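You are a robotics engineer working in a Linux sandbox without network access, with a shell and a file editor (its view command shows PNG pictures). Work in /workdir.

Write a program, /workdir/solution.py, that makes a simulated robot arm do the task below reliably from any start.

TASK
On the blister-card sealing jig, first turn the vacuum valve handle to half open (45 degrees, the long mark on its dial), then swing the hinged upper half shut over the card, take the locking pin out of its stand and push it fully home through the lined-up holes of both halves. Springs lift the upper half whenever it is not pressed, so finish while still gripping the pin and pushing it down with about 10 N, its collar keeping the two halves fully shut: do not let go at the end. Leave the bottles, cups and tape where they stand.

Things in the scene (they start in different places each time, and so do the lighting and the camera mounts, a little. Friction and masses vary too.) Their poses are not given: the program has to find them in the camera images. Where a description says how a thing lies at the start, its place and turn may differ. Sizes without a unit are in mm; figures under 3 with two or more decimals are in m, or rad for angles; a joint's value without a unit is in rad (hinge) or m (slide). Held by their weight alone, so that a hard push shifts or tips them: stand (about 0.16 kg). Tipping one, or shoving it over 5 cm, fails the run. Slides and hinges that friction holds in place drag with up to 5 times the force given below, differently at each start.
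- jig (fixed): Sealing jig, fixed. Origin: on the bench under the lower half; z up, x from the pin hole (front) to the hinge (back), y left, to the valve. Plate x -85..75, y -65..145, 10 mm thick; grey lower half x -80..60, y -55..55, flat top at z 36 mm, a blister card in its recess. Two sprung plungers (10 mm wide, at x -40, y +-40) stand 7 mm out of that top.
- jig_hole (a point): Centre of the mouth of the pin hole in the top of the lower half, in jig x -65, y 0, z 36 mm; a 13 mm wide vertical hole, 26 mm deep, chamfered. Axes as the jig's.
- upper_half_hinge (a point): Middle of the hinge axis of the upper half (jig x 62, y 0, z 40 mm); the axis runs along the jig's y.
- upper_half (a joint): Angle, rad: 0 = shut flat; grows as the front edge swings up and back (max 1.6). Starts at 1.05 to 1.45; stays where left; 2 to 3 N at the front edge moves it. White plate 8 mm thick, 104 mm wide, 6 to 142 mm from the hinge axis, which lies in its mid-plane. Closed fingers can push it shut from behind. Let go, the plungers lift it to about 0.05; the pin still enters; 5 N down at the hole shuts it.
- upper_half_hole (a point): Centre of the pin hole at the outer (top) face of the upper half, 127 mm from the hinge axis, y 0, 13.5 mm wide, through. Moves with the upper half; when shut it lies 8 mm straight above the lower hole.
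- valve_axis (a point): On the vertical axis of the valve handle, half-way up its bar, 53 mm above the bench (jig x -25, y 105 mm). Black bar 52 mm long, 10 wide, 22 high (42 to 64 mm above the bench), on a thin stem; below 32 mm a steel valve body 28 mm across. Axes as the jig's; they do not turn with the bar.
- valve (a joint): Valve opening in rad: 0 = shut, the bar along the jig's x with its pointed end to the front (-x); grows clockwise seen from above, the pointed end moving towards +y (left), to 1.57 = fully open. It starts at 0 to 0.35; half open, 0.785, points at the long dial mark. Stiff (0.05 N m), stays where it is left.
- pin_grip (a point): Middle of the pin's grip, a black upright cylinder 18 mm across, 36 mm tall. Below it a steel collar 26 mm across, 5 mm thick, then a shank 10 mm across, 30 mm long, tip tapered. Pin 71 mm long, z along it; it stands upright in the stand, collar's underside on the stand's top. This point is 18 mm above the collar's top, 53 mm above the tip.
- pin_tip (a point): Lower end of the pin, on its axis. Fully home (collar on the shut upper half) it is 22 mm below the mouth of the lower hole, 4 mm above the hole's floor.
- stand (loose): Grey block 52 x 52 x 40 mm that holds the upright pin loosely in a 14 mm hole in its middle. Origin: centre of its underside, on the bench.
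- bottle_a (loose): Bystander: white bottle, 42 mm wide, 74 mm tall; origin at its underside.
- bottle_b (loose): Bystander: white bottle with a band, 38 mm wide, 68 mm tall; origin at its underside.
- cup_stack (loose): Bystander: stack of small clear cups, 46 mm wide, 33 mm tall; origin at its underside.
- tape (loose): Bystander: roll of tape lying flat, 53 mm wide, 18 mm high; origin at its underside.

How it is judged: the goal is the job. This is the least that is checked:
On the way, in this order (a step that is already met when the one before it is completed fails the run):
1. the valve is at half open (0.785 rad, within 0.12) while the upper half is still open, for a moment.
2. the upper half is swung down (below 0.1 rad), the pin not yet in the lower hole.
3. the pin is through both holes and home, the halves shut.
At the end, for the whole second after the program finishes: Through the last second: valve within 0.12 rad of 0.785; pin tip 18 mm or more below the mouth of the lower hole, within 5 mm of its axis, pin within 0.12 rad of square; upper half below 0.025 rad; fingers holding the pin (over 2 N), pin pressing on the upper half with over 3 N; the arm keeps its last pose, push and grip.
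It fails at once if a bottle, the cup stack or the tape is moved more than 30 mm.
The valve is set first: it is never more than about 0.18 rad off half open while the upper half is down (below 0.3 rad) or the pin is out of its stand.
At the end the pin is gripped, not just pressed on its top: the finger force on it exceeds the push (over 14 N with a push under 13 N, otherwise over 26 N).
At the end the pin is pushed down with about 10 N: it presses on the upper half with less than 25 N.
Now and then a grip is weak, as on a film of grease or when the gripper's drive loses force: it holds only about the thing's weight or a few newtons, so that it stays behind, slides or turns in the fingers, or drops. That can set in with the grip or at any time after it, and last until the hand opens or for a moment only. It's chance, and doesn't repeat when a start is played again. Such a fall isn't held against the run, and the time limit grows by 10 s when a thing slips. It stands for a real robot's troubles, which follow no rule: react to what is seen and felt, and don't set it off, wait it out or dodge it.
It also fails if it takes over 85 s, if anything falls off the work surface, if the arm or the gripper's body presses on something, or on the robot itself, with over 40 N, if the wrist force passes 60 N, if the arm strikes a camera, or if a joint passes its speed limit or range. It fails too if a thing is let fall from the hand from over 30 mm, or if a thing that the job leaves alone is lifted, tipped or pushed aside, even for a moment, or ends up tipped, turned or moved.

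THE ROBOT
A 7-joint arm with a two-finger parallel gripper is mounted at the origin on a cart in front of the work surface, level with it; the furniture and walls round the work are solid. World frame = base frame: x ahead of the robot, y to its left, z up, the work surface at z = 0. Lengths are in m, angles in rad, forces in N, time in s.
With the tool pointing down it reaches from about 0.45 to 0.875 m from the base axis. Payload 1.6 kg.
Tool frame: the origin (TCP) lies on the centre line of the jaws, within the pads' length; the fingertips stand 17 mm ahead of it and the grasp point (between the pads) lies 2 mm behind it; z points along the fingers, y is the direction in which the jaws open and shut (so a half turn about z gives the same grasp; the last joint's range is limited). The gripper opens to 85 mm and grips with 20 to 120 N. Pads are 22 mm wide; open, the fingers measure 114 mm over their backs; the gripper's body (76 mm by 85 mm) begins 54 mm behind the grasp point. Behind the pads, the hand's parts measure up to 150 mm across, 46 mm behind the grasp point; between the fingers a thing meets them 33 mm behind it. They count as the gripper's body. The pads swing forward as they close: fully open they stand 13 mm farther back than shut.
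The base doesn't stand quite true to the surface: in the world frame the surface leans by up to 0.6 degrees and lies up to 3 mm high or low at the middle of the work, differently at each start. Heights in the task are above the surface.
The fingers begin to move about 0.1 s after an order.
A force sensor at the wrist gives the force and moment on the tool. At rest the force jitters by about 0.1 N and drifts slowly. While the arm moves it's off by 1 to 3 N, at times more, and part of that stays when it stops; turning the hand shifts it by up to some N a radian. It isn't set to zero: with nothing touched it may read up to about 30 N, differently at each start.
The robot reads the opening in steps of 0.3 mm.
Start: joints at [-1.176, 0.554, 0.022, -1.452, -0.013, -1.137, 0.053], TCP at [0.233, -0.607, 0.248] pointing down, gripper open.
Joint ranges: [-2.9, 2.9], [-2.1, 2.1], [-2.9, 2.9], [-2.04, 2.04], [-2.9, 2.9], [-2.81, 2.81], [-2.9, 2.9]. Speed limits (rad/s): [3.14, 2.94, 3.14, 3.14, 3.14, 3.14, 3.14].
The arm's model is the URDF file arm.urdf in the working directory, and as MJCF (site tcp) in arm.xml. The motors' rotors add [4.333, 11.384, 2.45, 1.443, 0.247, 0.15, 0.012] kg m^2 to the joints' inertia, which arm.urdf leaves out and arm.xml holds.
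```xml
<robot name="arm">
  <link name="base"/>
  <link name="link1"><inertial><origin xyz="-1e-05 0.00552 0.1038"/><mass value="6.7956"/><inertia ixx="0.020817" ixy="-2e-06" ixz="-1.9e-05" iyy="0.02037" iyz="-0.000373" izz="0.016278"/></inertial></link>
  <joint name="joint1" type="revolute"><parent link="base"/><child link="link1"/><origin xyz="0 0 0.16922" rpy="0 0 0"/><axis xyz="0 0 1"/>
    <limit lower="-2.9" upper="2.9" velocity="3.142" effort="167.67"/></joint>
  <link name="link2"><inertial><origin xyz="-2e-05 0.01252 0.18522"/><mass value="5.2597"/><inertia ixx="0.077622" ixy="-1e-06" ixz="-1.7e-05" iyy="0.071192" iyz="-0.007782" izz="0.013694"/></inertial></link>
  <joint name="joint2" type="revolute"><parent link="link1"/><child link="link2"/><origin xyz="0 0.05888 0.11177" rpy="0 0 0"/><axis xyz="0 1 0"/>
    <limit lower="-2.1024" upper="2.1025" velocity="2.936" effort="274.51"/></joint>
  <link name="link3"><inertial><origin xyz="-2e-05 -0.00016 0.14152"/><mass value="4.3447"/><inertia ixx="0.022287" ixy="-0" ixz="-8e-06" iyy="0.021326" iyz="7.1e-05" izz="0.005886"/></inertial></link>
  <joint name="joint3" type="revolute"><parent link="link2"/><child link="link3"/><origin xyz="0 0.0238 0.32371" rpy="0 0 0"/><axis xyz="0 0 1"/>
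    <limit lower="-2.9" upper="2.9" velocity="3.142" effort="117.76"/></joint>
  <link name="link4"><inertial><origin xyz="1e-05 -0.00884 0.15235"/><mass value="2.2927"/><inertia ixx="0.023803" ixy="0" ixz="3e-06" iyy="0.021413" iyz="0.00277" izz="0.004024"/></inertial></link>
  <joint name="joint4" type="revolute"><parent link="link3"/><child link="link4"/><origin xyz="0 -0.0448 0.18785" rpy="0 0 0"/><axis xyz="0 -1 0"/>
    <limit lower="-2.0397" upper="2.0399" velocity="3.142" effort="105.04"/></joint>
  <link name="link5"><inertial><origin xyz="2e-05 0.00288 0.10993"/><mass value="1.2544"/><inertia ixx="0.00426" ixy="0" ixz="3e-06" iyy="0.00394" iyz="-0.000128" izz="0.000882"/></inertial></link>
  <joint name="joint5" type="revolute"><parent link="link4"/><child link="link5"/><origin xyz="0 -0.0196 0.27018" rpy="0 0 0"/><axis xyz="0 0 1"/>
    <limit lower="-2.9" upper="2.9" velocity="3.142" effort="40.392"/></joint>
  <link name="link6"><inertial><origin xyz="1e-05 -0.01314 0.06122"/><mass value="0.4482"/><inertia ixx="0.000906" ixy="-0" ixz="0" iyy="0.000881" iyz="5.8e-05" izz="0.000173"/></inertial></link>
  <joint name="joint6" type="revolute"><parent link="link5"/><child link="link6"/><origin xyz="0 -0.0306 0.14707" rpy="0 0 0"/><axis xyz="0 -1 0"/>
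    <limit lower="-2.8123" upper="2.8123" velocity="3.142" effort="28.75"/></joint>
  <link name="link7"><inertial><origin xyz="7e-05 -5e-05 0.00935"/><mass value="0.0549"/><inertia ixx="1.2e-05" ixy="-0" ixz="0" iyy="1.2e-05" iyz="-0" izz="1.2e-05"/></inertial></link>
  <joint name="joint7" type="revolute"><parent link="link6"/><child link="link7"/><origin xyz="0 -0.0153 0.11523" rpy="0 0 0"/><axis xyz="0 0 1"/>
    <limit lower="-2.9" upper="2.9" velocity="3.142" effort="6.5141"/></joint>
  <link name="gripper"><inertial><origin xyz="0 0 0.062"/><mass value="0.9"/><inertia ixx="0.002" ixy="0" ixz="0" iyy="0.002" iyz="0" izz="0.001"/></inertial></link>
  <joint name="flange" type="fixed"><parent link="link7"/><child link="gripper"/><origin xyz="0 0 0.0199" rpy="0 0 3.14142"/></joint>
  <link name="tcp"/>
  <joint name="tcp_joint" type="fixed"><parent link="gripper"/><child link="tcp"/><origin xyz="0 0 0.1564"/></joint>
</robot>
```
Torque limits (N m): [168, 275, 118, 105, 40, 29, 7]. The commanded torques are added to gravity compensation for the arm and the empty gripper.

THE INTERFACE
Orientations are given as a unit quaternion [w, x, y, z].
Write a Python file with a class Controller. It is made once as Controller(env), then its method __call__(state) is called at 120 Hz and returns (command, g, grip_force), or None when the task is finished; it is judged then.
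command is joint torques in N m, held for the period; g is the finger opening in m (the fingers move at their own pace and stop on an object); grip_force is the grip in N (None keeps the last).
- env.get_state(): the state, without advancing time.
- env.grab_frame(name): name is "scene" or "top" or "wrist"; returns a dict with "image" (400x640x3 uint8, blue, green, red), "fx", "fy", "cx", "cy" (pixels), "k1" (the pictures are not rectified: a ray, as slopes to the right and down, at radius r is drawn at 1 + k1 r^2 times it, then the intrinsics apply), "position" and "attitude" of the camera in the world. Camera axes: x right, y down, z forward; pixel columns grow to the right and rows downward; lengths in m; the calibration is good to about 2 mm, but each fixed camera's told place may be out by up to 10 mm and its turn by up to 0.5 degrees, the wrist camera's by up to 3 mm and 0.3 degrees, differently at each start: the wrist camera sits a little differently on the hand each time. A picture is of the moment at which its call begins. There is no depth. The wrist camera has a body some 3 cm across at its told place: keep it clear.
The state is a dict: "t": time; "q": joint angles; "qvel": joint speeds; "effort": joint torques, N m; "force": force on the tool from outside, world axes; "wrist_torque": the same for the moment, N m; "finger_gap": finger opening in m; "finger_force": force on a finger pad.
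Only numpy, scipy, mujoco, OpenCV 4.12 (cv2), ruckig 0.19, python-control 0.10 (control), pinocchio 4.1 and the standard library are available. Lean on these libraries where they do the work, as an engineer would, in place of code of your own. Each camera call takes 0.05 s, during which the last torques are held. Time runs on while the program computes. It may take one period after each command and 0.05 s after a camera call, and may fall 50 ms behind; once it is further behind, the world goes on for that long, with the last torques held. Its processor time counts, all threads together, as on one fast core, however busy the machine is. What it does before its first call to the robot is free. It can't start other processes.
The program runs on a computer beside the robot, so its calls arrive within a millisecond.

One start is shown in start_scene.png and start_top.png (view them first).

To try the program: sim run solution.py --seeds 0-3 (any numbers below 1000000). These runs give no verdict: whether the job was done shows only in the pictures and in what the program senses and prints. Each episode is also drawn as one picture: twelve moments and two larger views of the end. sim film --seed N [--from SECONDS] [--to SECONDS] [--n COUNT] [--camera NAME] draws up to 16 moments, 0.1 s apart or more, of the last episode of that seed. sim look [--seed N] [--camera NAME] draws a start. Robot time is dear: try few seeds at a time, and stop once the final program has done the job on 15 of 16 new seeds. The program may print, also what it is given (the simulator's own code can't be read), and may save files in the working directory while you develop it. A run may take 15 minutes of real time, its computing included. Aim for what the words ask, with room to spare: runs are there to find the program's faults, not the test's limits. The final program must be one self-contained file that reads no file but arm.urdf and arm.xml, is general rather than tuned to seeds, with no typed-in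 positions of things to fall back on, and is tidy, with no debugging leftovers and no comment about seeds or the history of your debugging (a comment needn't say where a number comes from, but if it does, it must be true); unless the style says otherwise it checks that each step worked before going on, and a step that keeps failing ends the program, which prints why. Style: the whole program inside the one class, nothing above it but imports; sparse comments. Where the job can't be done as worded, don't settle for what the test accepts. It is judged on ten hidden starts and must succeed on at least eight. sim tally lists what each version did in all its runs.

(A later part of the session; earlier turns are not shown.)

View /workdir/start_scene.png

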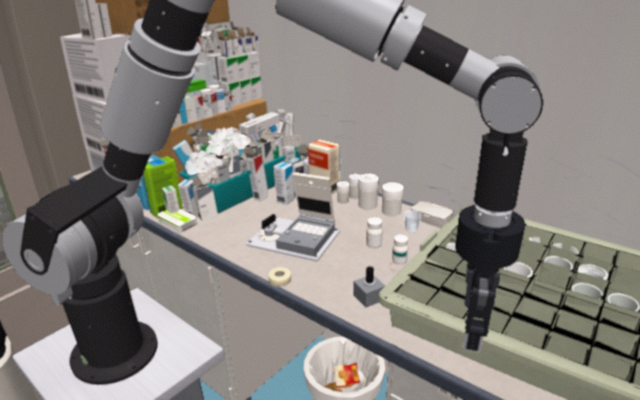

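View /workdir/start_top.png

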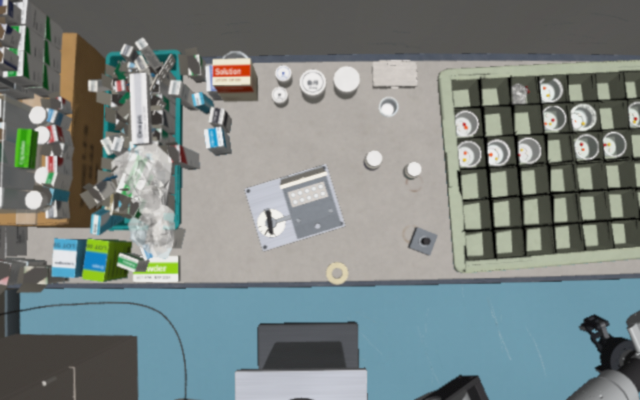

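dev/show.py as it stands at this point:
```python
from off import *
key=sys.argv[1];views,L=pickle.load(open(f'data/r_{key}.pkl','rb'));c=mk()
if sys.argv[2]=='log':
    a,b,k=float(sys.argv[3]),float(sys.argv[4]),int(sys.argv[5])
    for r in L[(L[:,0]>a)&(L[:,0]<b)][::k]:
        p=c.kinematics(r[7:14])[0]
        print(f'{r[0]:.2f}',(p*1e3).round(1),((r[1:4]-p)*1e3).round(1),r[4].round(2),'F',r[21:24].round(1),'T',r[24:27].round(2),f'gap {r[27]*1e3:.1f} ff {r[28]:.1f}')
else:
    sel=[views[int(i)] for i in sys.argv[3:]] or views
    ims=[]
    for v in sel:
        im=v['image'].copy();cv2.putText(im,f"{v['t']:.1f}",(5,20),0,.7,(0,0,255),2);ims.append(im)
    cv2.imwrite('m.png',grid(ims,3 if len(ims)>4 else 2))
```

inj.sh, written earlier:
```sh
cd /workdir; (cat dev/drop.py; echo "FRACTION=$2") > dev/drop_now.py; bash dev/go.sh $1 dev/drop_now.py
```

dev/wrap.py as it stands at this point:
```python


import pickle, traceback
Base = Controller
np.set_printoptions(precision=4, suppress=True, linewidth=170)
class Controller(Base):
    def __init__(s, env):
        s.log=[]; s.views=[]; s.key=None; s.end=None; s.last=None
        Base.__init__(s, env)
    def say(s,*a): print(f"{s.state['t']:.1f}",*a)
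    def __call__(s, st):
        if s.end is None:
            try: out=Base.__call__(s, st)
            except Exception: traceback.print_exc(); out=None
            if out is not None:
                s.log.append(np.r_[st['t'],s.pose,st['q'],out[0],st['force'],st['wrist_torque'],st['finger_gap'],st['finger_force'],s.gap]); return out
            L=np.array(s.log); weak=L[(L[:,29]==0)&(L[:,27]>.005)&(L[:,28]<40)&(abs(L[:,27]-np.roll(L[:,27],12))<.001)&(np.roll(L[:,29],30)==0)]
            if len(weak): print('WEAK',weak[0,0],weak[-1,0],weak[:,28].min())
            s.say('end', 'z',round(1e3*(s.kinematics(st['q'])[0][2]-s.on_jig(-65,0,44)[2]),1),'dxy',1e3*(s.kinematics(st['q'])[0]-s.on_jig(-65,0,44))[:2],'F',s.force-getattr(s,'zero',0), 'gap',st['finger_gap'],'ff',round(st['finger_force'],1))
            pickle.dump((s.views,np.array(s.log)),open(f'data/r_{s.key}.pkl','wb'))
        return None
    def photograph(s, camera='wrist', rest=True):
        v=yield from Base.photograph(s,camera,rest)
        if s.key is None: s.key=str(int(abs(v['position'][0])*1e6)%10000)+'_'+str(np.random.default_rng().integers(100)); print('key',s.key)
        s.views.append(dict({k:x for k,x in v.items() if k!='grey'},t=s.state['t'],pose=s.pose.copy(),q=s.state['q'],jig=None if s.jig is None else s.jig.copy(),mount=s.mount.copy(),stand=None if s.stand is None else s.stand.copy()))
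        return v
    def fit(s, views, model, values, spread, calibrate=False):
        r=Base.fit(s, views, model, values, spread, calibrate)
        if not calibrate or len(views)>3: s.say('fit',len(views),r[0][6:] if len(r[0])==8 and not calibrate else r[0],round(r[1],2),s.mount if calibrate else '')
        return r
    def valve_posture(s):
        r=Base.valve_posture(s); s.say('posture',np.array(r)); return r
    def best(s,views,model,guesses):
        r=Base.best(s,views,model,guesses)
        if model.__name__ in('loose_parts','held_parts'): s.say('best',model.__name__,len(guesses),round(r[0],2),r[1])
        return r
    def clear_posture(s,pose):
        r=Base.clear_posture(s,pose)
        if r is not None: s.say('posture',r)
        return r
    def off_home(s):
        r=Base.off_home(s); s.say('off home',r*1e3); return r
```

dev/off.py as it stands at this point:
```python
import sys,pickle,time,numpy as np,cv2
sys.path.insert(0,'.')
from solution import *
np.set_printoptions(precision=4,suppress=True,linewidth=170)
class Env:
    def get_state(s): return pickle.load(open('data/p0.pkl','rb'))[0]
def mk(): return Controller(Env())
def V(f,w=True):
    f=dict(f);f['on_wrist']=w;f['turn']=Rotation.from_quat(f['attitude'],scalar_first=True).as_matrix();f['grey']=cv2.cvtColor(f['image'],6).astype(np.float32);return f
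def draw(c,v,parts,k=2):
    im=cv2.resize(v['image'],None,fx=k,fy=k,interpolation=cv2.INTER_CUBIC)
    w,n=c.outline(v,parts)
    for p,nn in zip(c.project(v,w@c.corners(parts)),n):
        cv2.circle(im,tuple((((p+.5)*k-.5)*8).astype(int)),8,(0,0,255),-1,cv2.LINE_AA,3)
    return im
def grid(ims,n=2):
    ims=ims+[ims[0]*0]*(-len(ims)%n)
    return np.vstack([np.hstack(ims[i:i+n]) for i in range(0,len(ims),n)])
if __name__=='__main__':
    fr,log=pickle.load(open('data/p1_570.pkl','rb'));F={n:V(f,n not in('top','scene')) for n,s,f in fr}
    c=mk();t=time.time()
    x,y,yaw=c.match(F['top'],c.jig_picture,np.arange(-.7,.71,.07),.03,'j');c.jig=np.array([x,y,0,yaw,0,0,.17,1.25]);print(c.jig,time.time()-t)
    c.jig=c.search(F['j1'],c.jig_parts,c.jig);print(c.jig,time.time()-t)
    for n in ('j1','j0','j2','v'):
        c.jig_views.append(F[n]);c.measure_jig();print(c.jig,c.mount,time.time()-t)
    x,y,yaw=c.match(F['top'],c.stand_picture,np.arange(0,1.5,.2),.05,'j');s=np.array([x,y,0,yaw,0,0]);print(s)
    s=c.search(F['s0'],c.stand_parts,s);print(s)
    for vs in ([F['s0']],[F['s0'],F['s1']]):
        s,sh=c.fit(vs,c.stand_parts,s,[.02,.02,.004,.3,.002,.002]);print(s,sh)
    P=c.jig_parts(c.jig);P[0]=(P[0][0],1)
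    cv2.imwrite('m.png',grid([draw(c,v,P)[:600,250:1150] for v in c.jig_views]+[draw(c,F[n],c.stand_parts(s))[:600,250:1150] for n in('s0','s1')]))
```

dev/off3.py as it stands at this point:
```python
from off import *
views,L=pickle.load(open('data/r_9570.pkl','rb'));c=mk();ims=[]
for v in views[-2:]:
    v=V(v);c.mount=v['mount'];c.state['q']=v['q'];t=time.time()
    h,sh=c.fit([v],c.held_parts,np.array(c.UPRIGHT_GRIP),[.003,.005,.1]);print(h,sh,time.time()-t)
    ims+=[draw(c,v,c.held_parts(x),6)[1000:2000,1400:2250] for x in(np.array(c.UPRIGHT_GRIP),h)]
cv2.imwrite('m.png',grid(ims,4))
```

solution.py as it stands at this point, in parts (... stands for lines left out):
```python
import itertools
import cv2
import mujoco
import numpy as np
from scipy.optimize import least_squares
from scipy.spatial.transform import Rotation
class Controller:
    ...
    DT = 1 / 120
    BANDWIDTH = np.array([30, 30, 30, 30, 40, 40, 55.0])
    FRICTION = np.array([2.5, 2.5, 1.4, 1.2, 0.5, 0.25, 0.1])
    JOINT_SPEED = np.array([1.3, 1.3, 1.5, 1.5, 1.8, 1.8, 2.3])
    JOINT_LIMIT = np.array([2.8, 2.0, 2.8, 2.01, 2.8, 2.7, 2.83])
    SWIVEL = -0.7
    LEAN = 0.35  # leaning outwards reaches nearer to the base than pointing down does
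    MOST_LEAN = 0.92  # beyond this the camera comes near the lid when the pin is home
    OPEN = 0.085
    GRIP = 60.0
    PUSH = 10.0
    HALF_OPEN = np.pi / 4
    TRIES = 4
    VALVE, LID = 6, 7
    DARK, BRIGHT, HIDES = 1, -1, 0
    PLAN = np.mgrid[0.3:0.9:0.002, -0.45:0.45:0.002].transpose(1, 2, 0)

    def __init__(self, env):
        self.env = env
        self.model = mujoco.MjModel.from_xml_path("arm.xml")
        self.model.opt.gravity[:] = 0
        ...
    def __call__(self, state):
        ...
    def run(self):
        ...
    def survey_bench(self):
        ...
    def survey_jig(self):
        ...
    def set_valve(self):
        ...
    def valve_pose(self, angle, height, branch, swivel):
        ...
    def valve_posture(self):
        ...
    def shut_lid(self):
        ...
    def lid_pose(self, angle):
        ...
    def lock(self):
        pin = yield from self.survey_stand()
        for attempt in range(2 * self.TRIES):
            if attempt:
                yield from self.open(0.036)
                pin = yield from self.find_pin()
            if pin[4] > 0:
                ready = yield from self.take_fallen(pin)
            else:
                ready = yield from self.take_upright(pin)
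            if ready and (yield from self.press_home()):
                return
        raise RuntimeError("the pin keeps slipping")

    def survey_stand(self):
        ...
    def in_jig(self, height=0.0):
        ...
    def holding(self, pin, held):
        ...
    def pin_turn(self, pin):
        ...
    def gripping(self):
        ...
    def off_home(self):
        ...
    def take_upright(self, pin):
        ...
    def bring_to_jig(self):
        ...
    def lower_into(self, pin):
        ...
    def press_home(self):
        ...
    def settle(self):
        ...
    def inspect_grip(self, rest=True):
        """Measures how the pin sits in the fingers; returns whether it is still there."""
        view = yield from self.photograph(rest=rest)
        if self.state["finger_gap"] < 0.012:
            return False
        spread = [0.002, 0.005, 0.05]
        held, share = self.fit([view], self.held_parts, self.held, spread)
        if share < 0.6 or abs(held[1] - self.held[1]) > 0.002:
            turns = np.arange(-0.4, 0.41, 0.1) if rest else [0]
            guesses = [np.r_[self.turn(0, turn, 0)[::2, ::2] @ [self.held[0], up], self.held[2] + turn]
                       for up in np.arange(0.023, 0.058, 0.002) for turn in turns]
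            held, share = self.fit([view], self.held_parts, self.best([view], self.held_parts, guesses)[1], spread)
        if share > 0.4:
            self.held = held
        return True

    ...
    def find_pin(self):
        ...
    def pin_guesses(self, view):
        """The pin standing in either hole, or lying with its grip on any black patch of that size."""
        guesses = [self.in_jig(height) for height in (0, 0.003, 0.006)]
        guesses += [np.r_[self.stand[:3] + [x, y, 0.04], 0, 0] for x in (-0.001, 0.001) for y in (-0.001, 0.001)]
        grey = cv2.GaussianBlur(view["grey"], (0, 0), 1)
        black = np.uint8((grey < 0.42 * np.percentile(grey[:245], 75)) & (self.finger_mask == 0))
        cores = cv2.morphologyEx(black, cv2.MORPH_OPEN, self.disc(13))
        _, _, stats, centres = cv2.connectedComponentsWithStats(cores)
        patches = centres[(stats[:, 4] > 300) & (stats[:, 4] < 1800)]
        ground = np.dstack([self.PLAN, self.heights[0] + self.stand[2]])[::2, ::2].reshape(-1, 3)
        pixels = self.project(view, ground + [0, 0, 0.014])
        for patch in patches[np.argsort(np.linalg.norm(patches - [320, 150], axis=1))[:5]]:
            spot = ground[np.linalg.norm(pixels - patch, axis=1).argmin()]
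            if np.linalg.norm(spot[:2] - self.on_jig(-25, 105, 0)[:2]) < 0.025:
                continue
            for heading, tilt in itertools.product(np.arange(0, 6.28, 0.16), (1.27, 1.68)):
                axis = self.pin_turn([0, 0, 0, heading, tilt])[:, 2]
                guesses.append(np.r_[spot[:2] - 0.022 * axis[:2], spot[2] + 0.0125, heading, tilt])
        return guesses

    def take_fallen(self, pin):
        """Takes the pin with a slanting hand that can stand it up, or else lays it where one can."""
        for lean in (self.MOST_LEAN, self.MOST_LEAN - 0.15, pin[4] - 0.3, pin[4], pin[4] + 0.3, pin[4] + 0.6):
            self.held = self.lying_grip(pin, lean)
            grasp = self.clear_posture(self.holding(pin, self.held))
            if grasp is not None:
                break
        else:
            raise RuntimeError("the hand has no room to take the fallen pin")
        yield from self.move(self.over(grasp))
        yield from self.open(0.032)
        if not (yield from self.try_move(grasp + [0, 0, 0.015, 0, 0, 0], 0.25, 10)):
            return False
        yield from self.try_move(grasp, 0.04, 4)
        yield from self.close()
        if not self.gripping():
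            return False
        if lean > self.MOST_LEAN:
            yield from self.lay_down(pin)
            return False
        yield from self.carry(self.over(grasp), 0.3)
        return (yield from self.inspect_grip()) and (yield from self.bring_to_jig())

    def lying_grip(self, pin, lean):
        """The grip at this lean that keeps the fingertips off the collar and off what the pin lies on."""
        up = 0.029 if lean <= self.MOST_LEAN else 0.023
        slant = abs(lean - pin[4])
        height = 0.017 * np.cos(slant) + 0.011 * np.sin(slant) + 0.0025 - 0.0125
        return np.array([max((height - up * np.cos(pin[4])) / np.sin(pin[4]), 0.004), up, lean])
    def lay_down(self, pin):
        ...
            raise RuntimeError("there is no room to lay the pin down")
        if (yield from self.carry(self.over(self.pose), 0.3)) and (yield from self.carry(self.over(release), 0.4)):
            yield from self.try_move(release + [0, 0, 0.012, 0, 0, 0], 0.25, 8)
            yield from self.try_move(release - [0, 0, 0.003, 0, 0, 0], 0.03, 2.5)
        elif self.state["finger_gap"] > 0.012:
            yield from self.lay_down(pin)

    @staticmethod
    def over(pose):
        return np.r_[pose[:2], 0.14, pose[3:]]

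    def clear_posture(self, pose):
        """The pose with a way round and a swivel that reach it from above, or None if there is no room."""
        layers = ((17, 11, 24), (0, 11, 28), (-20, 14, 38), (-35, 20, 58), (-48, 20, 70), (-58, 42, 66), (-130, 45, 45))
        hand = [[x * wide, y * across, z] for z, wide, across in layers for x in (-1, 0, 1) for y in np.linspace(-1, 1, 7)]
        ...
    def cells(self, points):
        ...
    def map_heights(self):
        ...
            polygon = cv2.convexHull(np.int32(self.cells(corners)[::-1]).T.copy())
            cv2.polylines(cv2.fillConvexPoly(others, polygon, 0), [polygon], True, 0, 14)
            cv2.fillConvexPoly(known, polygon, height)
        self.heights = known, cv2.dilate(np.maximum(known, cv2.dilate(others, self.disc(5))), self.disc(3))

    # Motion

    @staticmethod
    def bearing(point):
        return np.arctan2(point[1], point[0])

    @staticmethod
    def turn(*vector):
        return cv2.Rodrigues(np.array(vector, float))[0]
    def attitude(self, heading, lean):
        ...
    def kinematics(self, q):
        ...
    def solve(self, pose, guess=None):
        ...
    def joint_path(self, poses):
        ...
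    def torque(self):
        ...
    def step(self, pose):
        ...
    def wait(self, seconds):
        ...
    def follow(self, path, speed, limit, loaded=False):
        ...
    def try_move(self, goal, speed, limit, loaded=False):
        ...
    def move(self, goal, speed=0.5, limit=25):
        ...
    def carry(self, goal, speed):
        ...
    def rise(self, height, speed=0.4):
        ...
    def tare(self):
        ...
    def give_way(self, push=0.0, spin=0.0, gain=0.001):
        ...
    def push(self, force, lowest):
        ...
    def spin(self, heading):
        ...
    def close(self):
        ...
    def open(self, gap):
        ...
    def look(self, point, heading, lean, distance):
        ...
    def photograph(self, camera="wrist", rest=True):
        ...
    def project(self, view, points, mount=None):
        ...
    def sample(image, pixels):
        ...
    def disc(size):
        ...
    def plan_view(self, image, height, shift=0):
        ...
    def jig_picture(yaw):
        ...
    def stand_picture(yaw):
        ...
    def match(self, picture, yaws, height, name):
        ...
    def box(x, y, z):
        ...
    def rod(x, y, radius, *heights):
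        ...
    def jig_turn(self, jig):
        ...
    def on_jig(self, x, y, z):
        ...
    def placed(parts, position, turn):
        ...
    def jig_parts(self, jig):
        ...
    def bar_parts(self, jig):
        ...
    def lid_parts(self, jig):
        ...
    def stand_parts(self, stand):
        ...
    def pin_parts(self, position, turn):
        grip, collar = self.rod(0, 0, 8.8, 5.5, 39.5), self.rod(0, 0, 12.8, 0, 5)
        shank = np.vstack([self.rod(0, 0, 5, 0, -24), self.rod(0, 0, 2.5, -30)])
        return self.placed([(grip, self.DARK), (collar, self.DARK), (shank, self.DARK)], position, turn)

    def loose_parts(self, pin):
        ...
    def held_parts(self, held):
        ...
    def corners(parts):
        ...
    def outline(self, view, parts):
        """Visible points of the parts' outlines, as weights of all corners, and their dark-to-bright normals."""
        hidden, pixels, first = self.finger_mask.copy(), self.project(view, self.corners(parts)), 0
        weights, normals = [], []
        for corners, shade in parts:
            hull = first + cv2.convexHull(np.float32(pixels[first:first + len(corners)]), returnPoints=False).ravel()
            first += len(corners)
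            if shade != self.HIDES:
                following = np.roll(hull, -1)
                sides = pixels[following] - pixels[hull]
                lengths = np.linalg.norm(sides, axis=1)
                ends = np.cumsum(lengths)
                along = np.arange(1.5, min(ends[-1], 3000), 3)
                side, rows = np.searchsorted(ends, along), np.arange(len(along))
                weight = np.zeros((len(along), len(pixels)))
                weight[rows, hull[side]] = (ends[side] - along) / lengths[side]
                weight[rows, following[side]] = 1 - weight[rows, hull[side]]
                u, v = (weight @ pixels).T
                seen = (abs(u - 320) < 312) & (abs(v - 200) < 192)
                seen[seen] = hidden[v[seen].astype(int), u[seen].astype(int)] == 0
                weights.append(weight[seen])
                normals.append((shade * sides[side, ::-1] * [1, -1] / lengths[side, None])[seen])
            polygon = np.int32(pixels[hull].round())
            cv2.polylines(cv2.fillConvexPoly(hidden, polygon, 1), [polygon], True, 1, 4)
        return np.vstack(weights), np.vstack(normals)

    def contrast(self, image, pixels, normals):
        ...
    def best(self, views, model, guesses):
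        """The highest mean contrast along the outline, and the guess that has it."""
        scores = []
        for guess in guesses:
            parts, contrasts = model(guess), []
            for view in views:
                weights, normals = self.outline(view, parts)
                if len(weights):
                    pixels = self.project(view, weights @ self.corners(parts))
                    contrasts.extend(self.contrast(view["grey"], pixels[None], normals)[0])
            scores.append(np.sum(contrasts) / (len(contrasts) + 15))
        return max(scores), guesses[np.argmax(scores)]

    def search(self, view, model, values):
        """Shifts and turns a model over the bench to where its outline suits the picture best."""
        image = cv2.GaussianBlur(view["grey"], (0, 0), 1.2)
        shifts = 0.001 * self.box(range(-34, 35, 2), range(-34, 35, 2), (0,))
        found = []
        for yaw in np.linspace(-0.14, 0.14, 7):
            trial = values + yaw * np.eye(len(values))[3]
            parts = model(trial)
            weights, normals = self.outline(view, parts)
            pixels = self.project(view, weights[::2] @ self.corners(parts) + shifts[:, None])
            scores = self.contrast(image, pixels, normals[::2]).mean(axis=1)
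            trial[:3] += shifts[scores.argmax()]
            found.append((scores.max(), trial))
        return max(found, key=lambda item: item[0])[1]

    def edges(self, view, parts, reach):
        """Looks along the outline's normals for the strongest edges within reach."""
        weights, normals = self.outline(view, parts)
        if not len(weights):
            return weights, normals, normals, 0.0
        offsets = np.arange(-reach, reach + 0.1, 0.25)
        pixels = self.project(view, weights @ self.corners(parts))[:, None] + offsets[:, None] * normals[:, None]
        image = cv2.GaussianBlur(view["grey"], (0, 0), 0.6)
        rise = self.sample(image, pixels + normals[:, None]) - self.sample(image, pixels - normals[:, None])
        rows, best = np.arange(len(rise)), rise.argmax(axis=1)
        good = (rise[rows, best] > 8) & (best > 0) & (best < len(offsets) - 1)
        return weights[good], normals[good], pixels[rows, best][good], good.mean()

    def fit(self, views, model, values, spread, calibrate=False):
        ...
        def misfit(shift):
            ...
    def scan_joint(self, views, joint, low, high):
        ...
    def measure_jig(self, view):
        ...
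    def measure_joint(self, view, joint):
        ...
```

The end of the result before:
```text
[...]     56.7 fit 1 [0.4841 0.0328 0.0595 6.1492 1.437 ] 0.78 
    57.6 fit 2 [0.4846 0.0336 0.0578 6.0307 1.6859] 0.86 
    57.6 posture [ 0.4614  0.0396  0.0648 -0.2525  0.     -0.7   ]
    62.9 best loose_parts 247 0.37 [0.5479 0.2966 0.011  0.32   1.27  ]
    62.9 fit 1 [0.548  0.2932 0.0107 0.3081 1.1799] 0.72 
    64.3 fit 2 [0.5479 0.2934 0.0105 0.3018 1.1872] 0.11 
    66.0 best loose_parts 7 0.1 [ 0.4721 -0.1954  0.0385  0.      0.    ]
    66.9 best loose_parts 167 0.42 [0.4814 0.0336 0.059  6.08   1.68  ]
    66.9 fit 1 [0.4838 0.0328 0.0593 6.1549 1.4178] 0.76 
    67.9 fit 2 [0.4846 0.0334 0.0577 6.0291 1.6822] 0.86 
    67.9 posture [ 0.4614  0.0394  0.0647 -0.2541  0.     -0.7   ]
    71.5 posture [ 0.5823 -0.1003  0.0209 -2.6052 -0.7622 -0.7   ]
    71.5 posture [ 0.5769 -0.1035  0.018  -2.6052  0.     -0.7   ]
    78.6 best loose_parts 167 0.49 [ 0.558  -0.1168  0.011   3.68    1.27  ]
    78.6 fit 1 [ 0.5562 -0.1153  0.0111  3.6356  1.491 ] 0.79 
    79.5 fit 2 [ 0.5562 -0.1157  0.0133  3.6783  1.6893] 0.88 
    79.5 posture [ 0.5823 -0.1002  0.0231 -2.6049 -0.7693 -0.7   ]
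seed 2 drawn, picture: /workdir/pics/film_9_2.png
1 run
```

```bash
cd /workdir; python dev/show.py 9397_33 im 10 11 12 13 14 15 16 17 18 19 20 21 22 23 24; python dev/show.py 9397_33 log 39 53 24
```

View /workdir/m.png

```text
Traceback (most recent call last):
  File "/workdir/dev/show.py", line 2, in <module>
    key=sys.argv[1];views,L=pickle.load(open(f'data/r_{key}.pkl','rb'));c=mk()
                                        ~~~~^^^^^^^^^^^^^^^^^^^^^^^^^^
FileNotFoundError: [Errno 2] No such file or directory: 'data/r_9397_33.pkl'
Traceback (most recent call last):
  File "/workdir/dev/show.py", line 2, in <module>
    key=sys.argv[1];views,L=pickle.load(open(f'data/r_{key}.pkl','rb'));c=mk()
                                        ~~~~^^^^^^^^^^^^^^^^^^^^^^^^^^
FileNotFoundError: [Errno 2] No such file or directory: 'data/r_9397_33.pkl'
```

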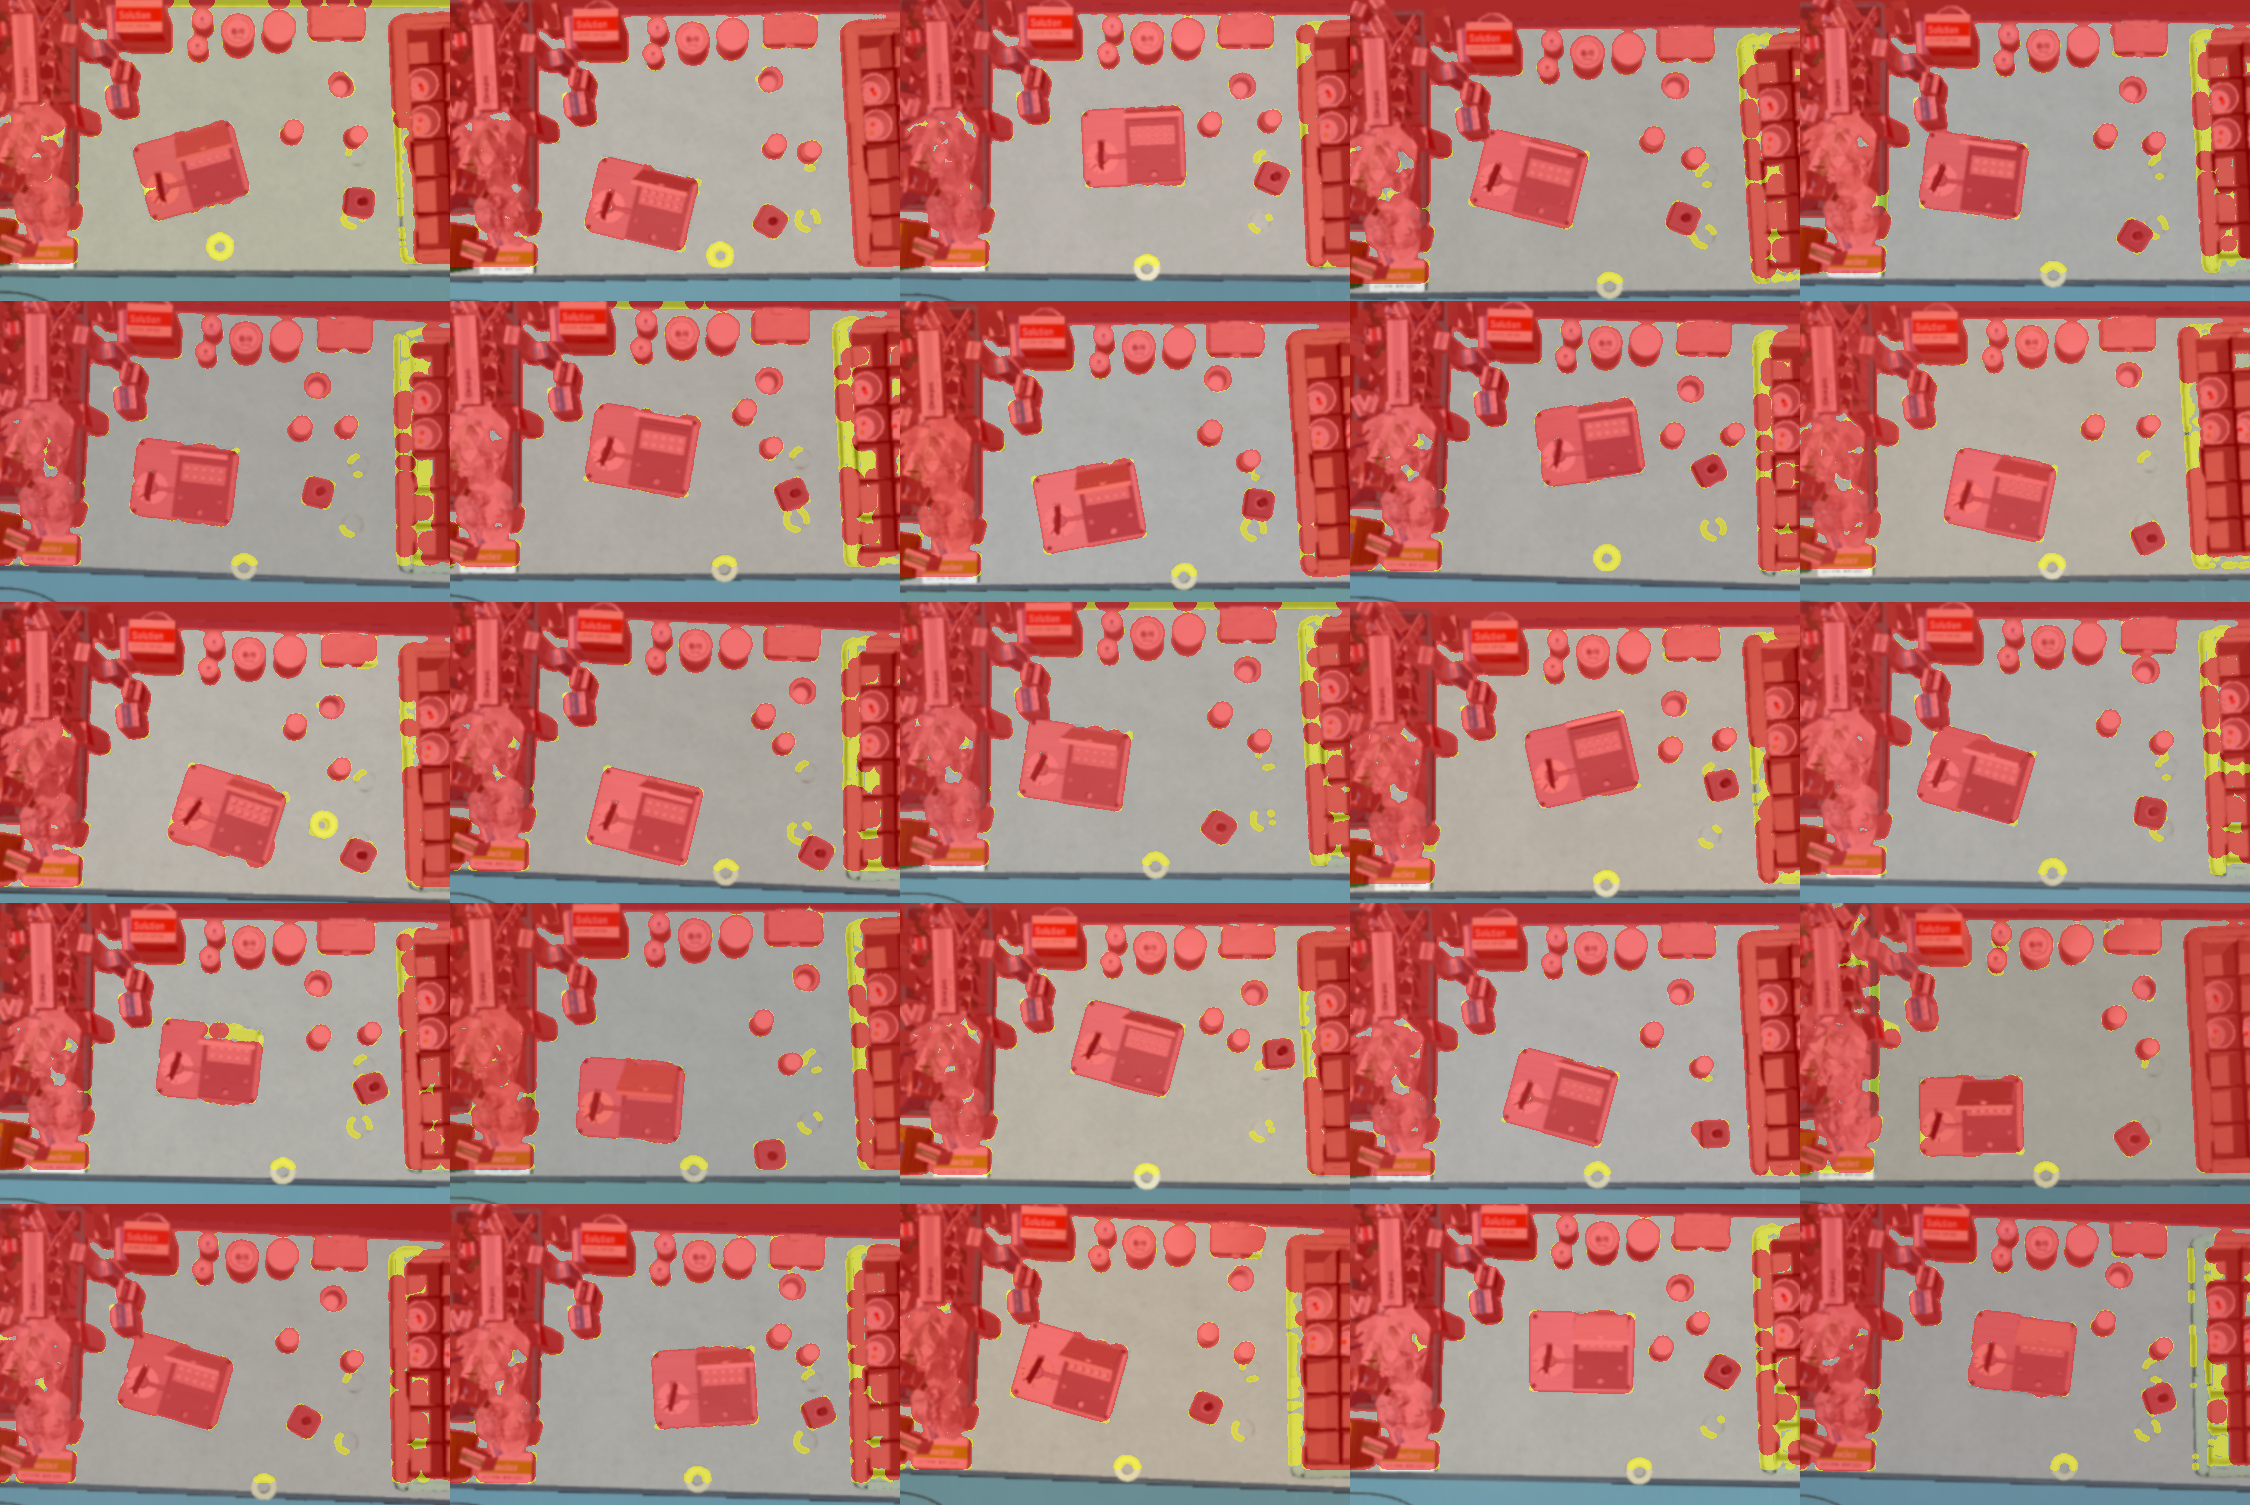

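```bash
cd /workdir; sim film --seed 2 --from 30.5 --to 57.5 --n 16 --camera wrist
```

```text
picture: /workdir/pics/part_0_2.png
```

View /workdir/pics/part_0_2.png

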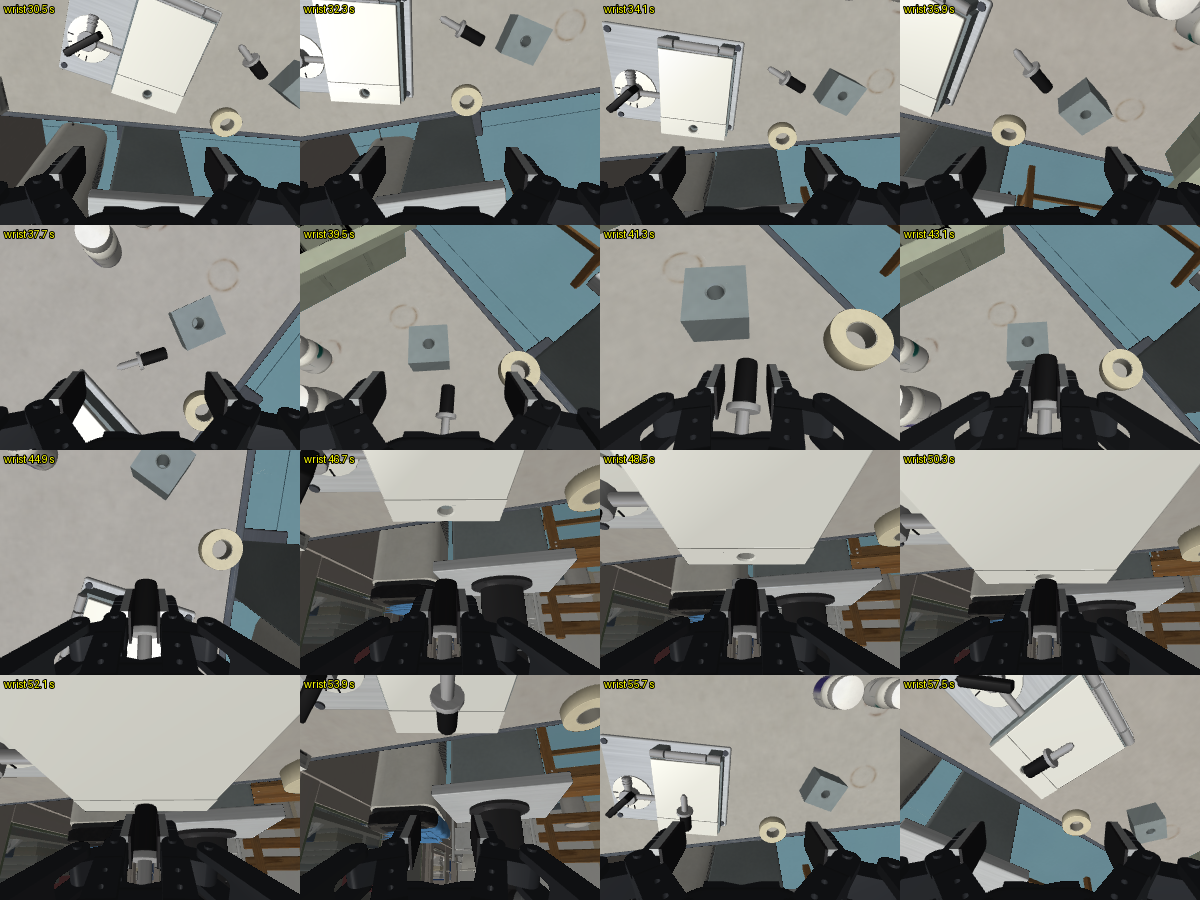

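```bash
cd /workdir; python - <<'E'
s=open('solution.py').read()
def rep(a,b,n=1):
    global s
    assert s.count(a)>=1,a
    s=s.replace(a,b)
rep("DARK, BRIGHT, HIDES = 1, -1, 0","DARK, BRIGHT, STEEL, HIDES = range(4)")
rep("[(grip, self.DARK), (collar, self.DARK), (shank, self.DARK)]","[(grip, self.DARK), (collar, self.STEEL), (shank, self.STEEL)]")
rep('''"""Visible points of the parts' outlines, as weights of all corners, and their dark-to-bright normals."""''','''"""Visible outline points as weights of all corners, dark-to-bright normals, and which may be reversed."""''')
rep("weights, normals = [], []\n","weights, normals, steel = [], [], []\n")
rep('''                normals.append((shade * sides[side, ::-1] * [1, -1] / lengths[side, None])[seen])
''','''                outward = sides[side, ::-1] * [1, -1] / lengths[side, None]
                normals.append(-outward[seen] if shade == self.BRIGHT else outward[seen])
                steel.append(np.full(seen.sum(), shade == self.STEEL))
''')
rep("return np.vstack(weights), np.vstack(normals)","return np.vstack(weights), np.vstack(normals), np.concatenate(steel)")
rep('''                weights, normals = self.outline(view, parts)
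                if len(weights):
                    pixels = self.project(view, weights @ self.corners(parts))
                    contrasts.extend(self.contrast(view["grey"], pixels[None], normals)[0])
''','''                weights, normals, steel = self.outline(view, parts)
                if len(weights):
                    contrast = self.contrast(view["grey"], self.project(view, weights @ self.corners(parts))[None], normals)[0]
                    contrasts.extend(np.where(steel, abs(contrast), contrast))
''')
rep("            weights, normals = self.outline(view, parts)\n            pixels = self.project(view, weights[::2]","            weights, normals, _ = self.outline(view, parts)\n            pixels = self.project(view, weights[::2]")
rep("        weights, normals = self.outline(view, parts)\n        if not len","        weights, normals, steel = self.outline(view, parts)\n        if not len")
rep("        rows, best = np.arange(len(rise))","        rise[steel] = abs(rise[steel])\n        rows, best = np.arange(len(rise))")
a=s.index("        ground = np.dstack([self.PLAN, self.heights[0]");b=s.index("        return guesses")
s=s[:a]+'''        patches = patches[np.argsort(np.linalg.norm(patches - [320, 150], axis=1))[:4]]
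        for patch, level, tilt in itertools.product(patches, np.unique(self.heights[0])[:-1], (1.27, 1.68)):
            height = self.stand[2] + level + 0.0128
            grip = self.cast(view, patch, height + 0.0225 * np.cos(tilt))
            if self.heights[0][self.cells(grip[None])] == level:
                for heading in np.arange(0, 2 * np.pi, np.pi / 20):
                    axis = self.pin_turn([0, 0, 0, heading, tilt])[:, 2]
                    guesses.append(np.r_[grip - 0.0225 * axis, heading, tilt])
'''+s[b:]
rep('''    @staticmethod
    def sample(image''','''    def cast(self, view, pixel, height):
        """The point at this height that a pixel of a wrist picture shows."""
        matrix = np.array([[view["fx"], 0, view["cx"]], [0, view["fy"], view["cy"]], [0, 0, 1]])
        slope = cv2.undistortPoints(pixel[None, None], matrix, np.array([view["k1"], 0, 0, 0])).ravel()
        origin = view["position"] + view["turn"] @ self.mount[:3]
        ray = view["turn"] @ self.turn(*self.mount[3:]) @ [*slope, 1]
        return origin + ray * (height - origin[2]) / ray[2]

    @staticmethod
    def sample(image''')
rep('''returns whether it is still there."""
        view = yield from self.photograph(rest=rest)
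        if self.state["finger_gap"] < 0.012:
            return False
''','''returns whether it is seen there."""
        view = yield from self.photograph(rest=rest)
        if self.state["finger_gap"] < 0.012:
            return False
''')
rep('''        if share > 0.4:
            self.held = held
        return True
''','''        if share > 0.5:
            self.held = held
        return share > 0.5
''')
rep('''        return (yield from self.inspect_grip()) and (yield from self.bring_to_jig())
''','''        return (yield from self.inspect_grip()) and (yield from self.bring_to_jig())

    def let_go(self):
        """Opens the hand, after lowering it to a touch if something is still in it."""
        if self.state["finger_gap"] > 0.012 and self.state["finger_force"] > 1 and self.pose[2] > 0.1:
            yield from self.try_move(np.r_[self.pose[:2], 0.02, self.pose[3:]], 0.06, 4)
        yield from self.open(0.036)
''')
rep('''                yield from self.open(0.036)
                pin = yield''','''                yield from self.let_go()
                pin = yield''')
open('solution.py','w').write(s)
w=open('dev/wrap.py').read()
w=w.replace("        return v\n","        if s.state['t']>26: pickle.dump(s.views[-1],open(f'data/v_{s.key}_{len(s.views):02d}.pkl','wb'))\n        return v\n")
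w=w.replace("            if out is not None:","            if st['t']>84: out=None\n            if out is not None:")
w=w.replace("mount=s.mount.copy(),","mount=s.mount.copy(),held=None if s.held is None else s.held.copy(),")
w=w.replace("        if s.state['t']>26: pickle.dump(s.views[-1],open(f'data/v_{s.key}_{len(s.views):02d}.pkl','wb'))\n","")
open('dev/wrap.py','w').write(w)
o=open('dev/off.py').read().replace("w,n=c.outline","w,n,_=c.outline");open('dev/off.py','w').write(o)
E
cat > dev/off3.py <<'E'
from off import *
views,L=pickle.load(open('data/r_9570.pkl','rb'));c=mk();ims=[]
for v in views[-3:]:
    v=V(v);c.mount=v['mount'];c.state['q']=v['q'];c.jig=v['jig'];t=time.time()
    h,sh=c.fit([v],c.held_parts,np.array([0,.029,.35]),[.002,.005,.05]);print(h,sh,time.time()-t)
    g=[np.r_[0,up,.35] for up in np.arange(.023,.058,.002)];r=c.best([v],c.held_parts,g);print(r)
    h,sh=c.fit([v],c.held_parts,r[1],[.002,.005,.05]);print(h,sh,time.time()-t)
E
python dev/off3.py;  bash dev/inj.sh 3 0.35
```

```text
[0.0008 0.0292 0.3717] 0.922077922077922 0.03462505340576172
(np.float32(0.67277324), array([0.   , 0.029, 0.35 ]))
[0.0008 0.0292 0.3717] 0.922077922077922 0.09212779998779297
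[0.0008 0.0292 0.371 ] 0.922077922077922 0.03313589096069336
(np.float32(0.6728128), array([0.   , 0.029, 0.35 ]))
[0.0008 0.0292 0.371 ] 0.922077922077922 0.08458900451660156
[-0.0003  0.0337  0.3505] 1.0 0.029163360595703125
(np.float32(0.7132297), array([0.   , 0.035, 0.35 ]))
[0.0001 0.0339 0.3568] 1.0 0.06854009628295898
seed 3: ran (34.57 s, 0.71 s of it while the program computed)
  peaks (forces smoothed over 0.04 s; joint_speed as a share of its limit): {'wrist_N': 7.27, 'joint_speed': 0.7}
  printed:
    key 2366_61
    5.8 posture [3.1416 0.3   ]
    8.0 fit 4 [ 0.6345 -0.0514 -0.0014  0.0482  0.0046 -0.0104  0.0115  1.3594] 0.96 [-0.0003  0.0004  0.0008  0.0042  0.0019  0.0014]
    14.2 fit 1 [0.7885 1.3594] 0.91 
    22.9 fit 1 [0.7885 0.0379] 1.0 
    24.1 fit 1 [ 0.5632 -0.2955 -0.001   1.1615 -0.0006 -0.0004] 1.0 
    24.8 fit 2 [ 0.5628 -0.2958 -0.0028  1.1642 -0.0007 -0.0001] 1.0 
    27.9 fit 1 [0.0008 0.0291 0.3712] 0.91 
    28.4 DROP [ 0.5646 -0.2095  0.1365 -0.2935  0.3576 -0.7   ]
    28.8 fit 1 [0.0005 0.0312 0.3739] 0.05 
    28.8 best held_parts 162 0.01 [0.012  0.0264 0.7712]
    28.8 fit 1 [0.012  0.0264 0.7712] 0.0 
    30.4 best loose_parts 87 0.34 [ 0.559  -0.2516  0.01    0.1571  1.27  ]
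    31.2 best loose_parts 247 0.32 [ 0.5585 -0.2506  0.01    0.3142  1.27  ]
    32.3 best loose_parts 167 0.4 [ 0.5585 -0.2494  0.01    0.3142  1.27  ]
    32.3 fit 1 [ 0.5609 -0.2505  0.0107  0.2549  1.6368] 0.88 
    33.2 fit 2 [ 0.5607 -0.2506  0.0105  0.2577  1.6773] 0.82 
    Stopped at 33.2 s: the hand has no room to take the fallen pin
    WEAK 28.4583 28.7667 0.0
    33.2 end z 117.8 dxy [   8.6644 -193.0918] F [-0.5418  0.1341  0.0858] gap 0.08511999999999999 ff 0.0
seed 3 drawn, picture: /workdir/pics/film_10_3.png
1 run
```

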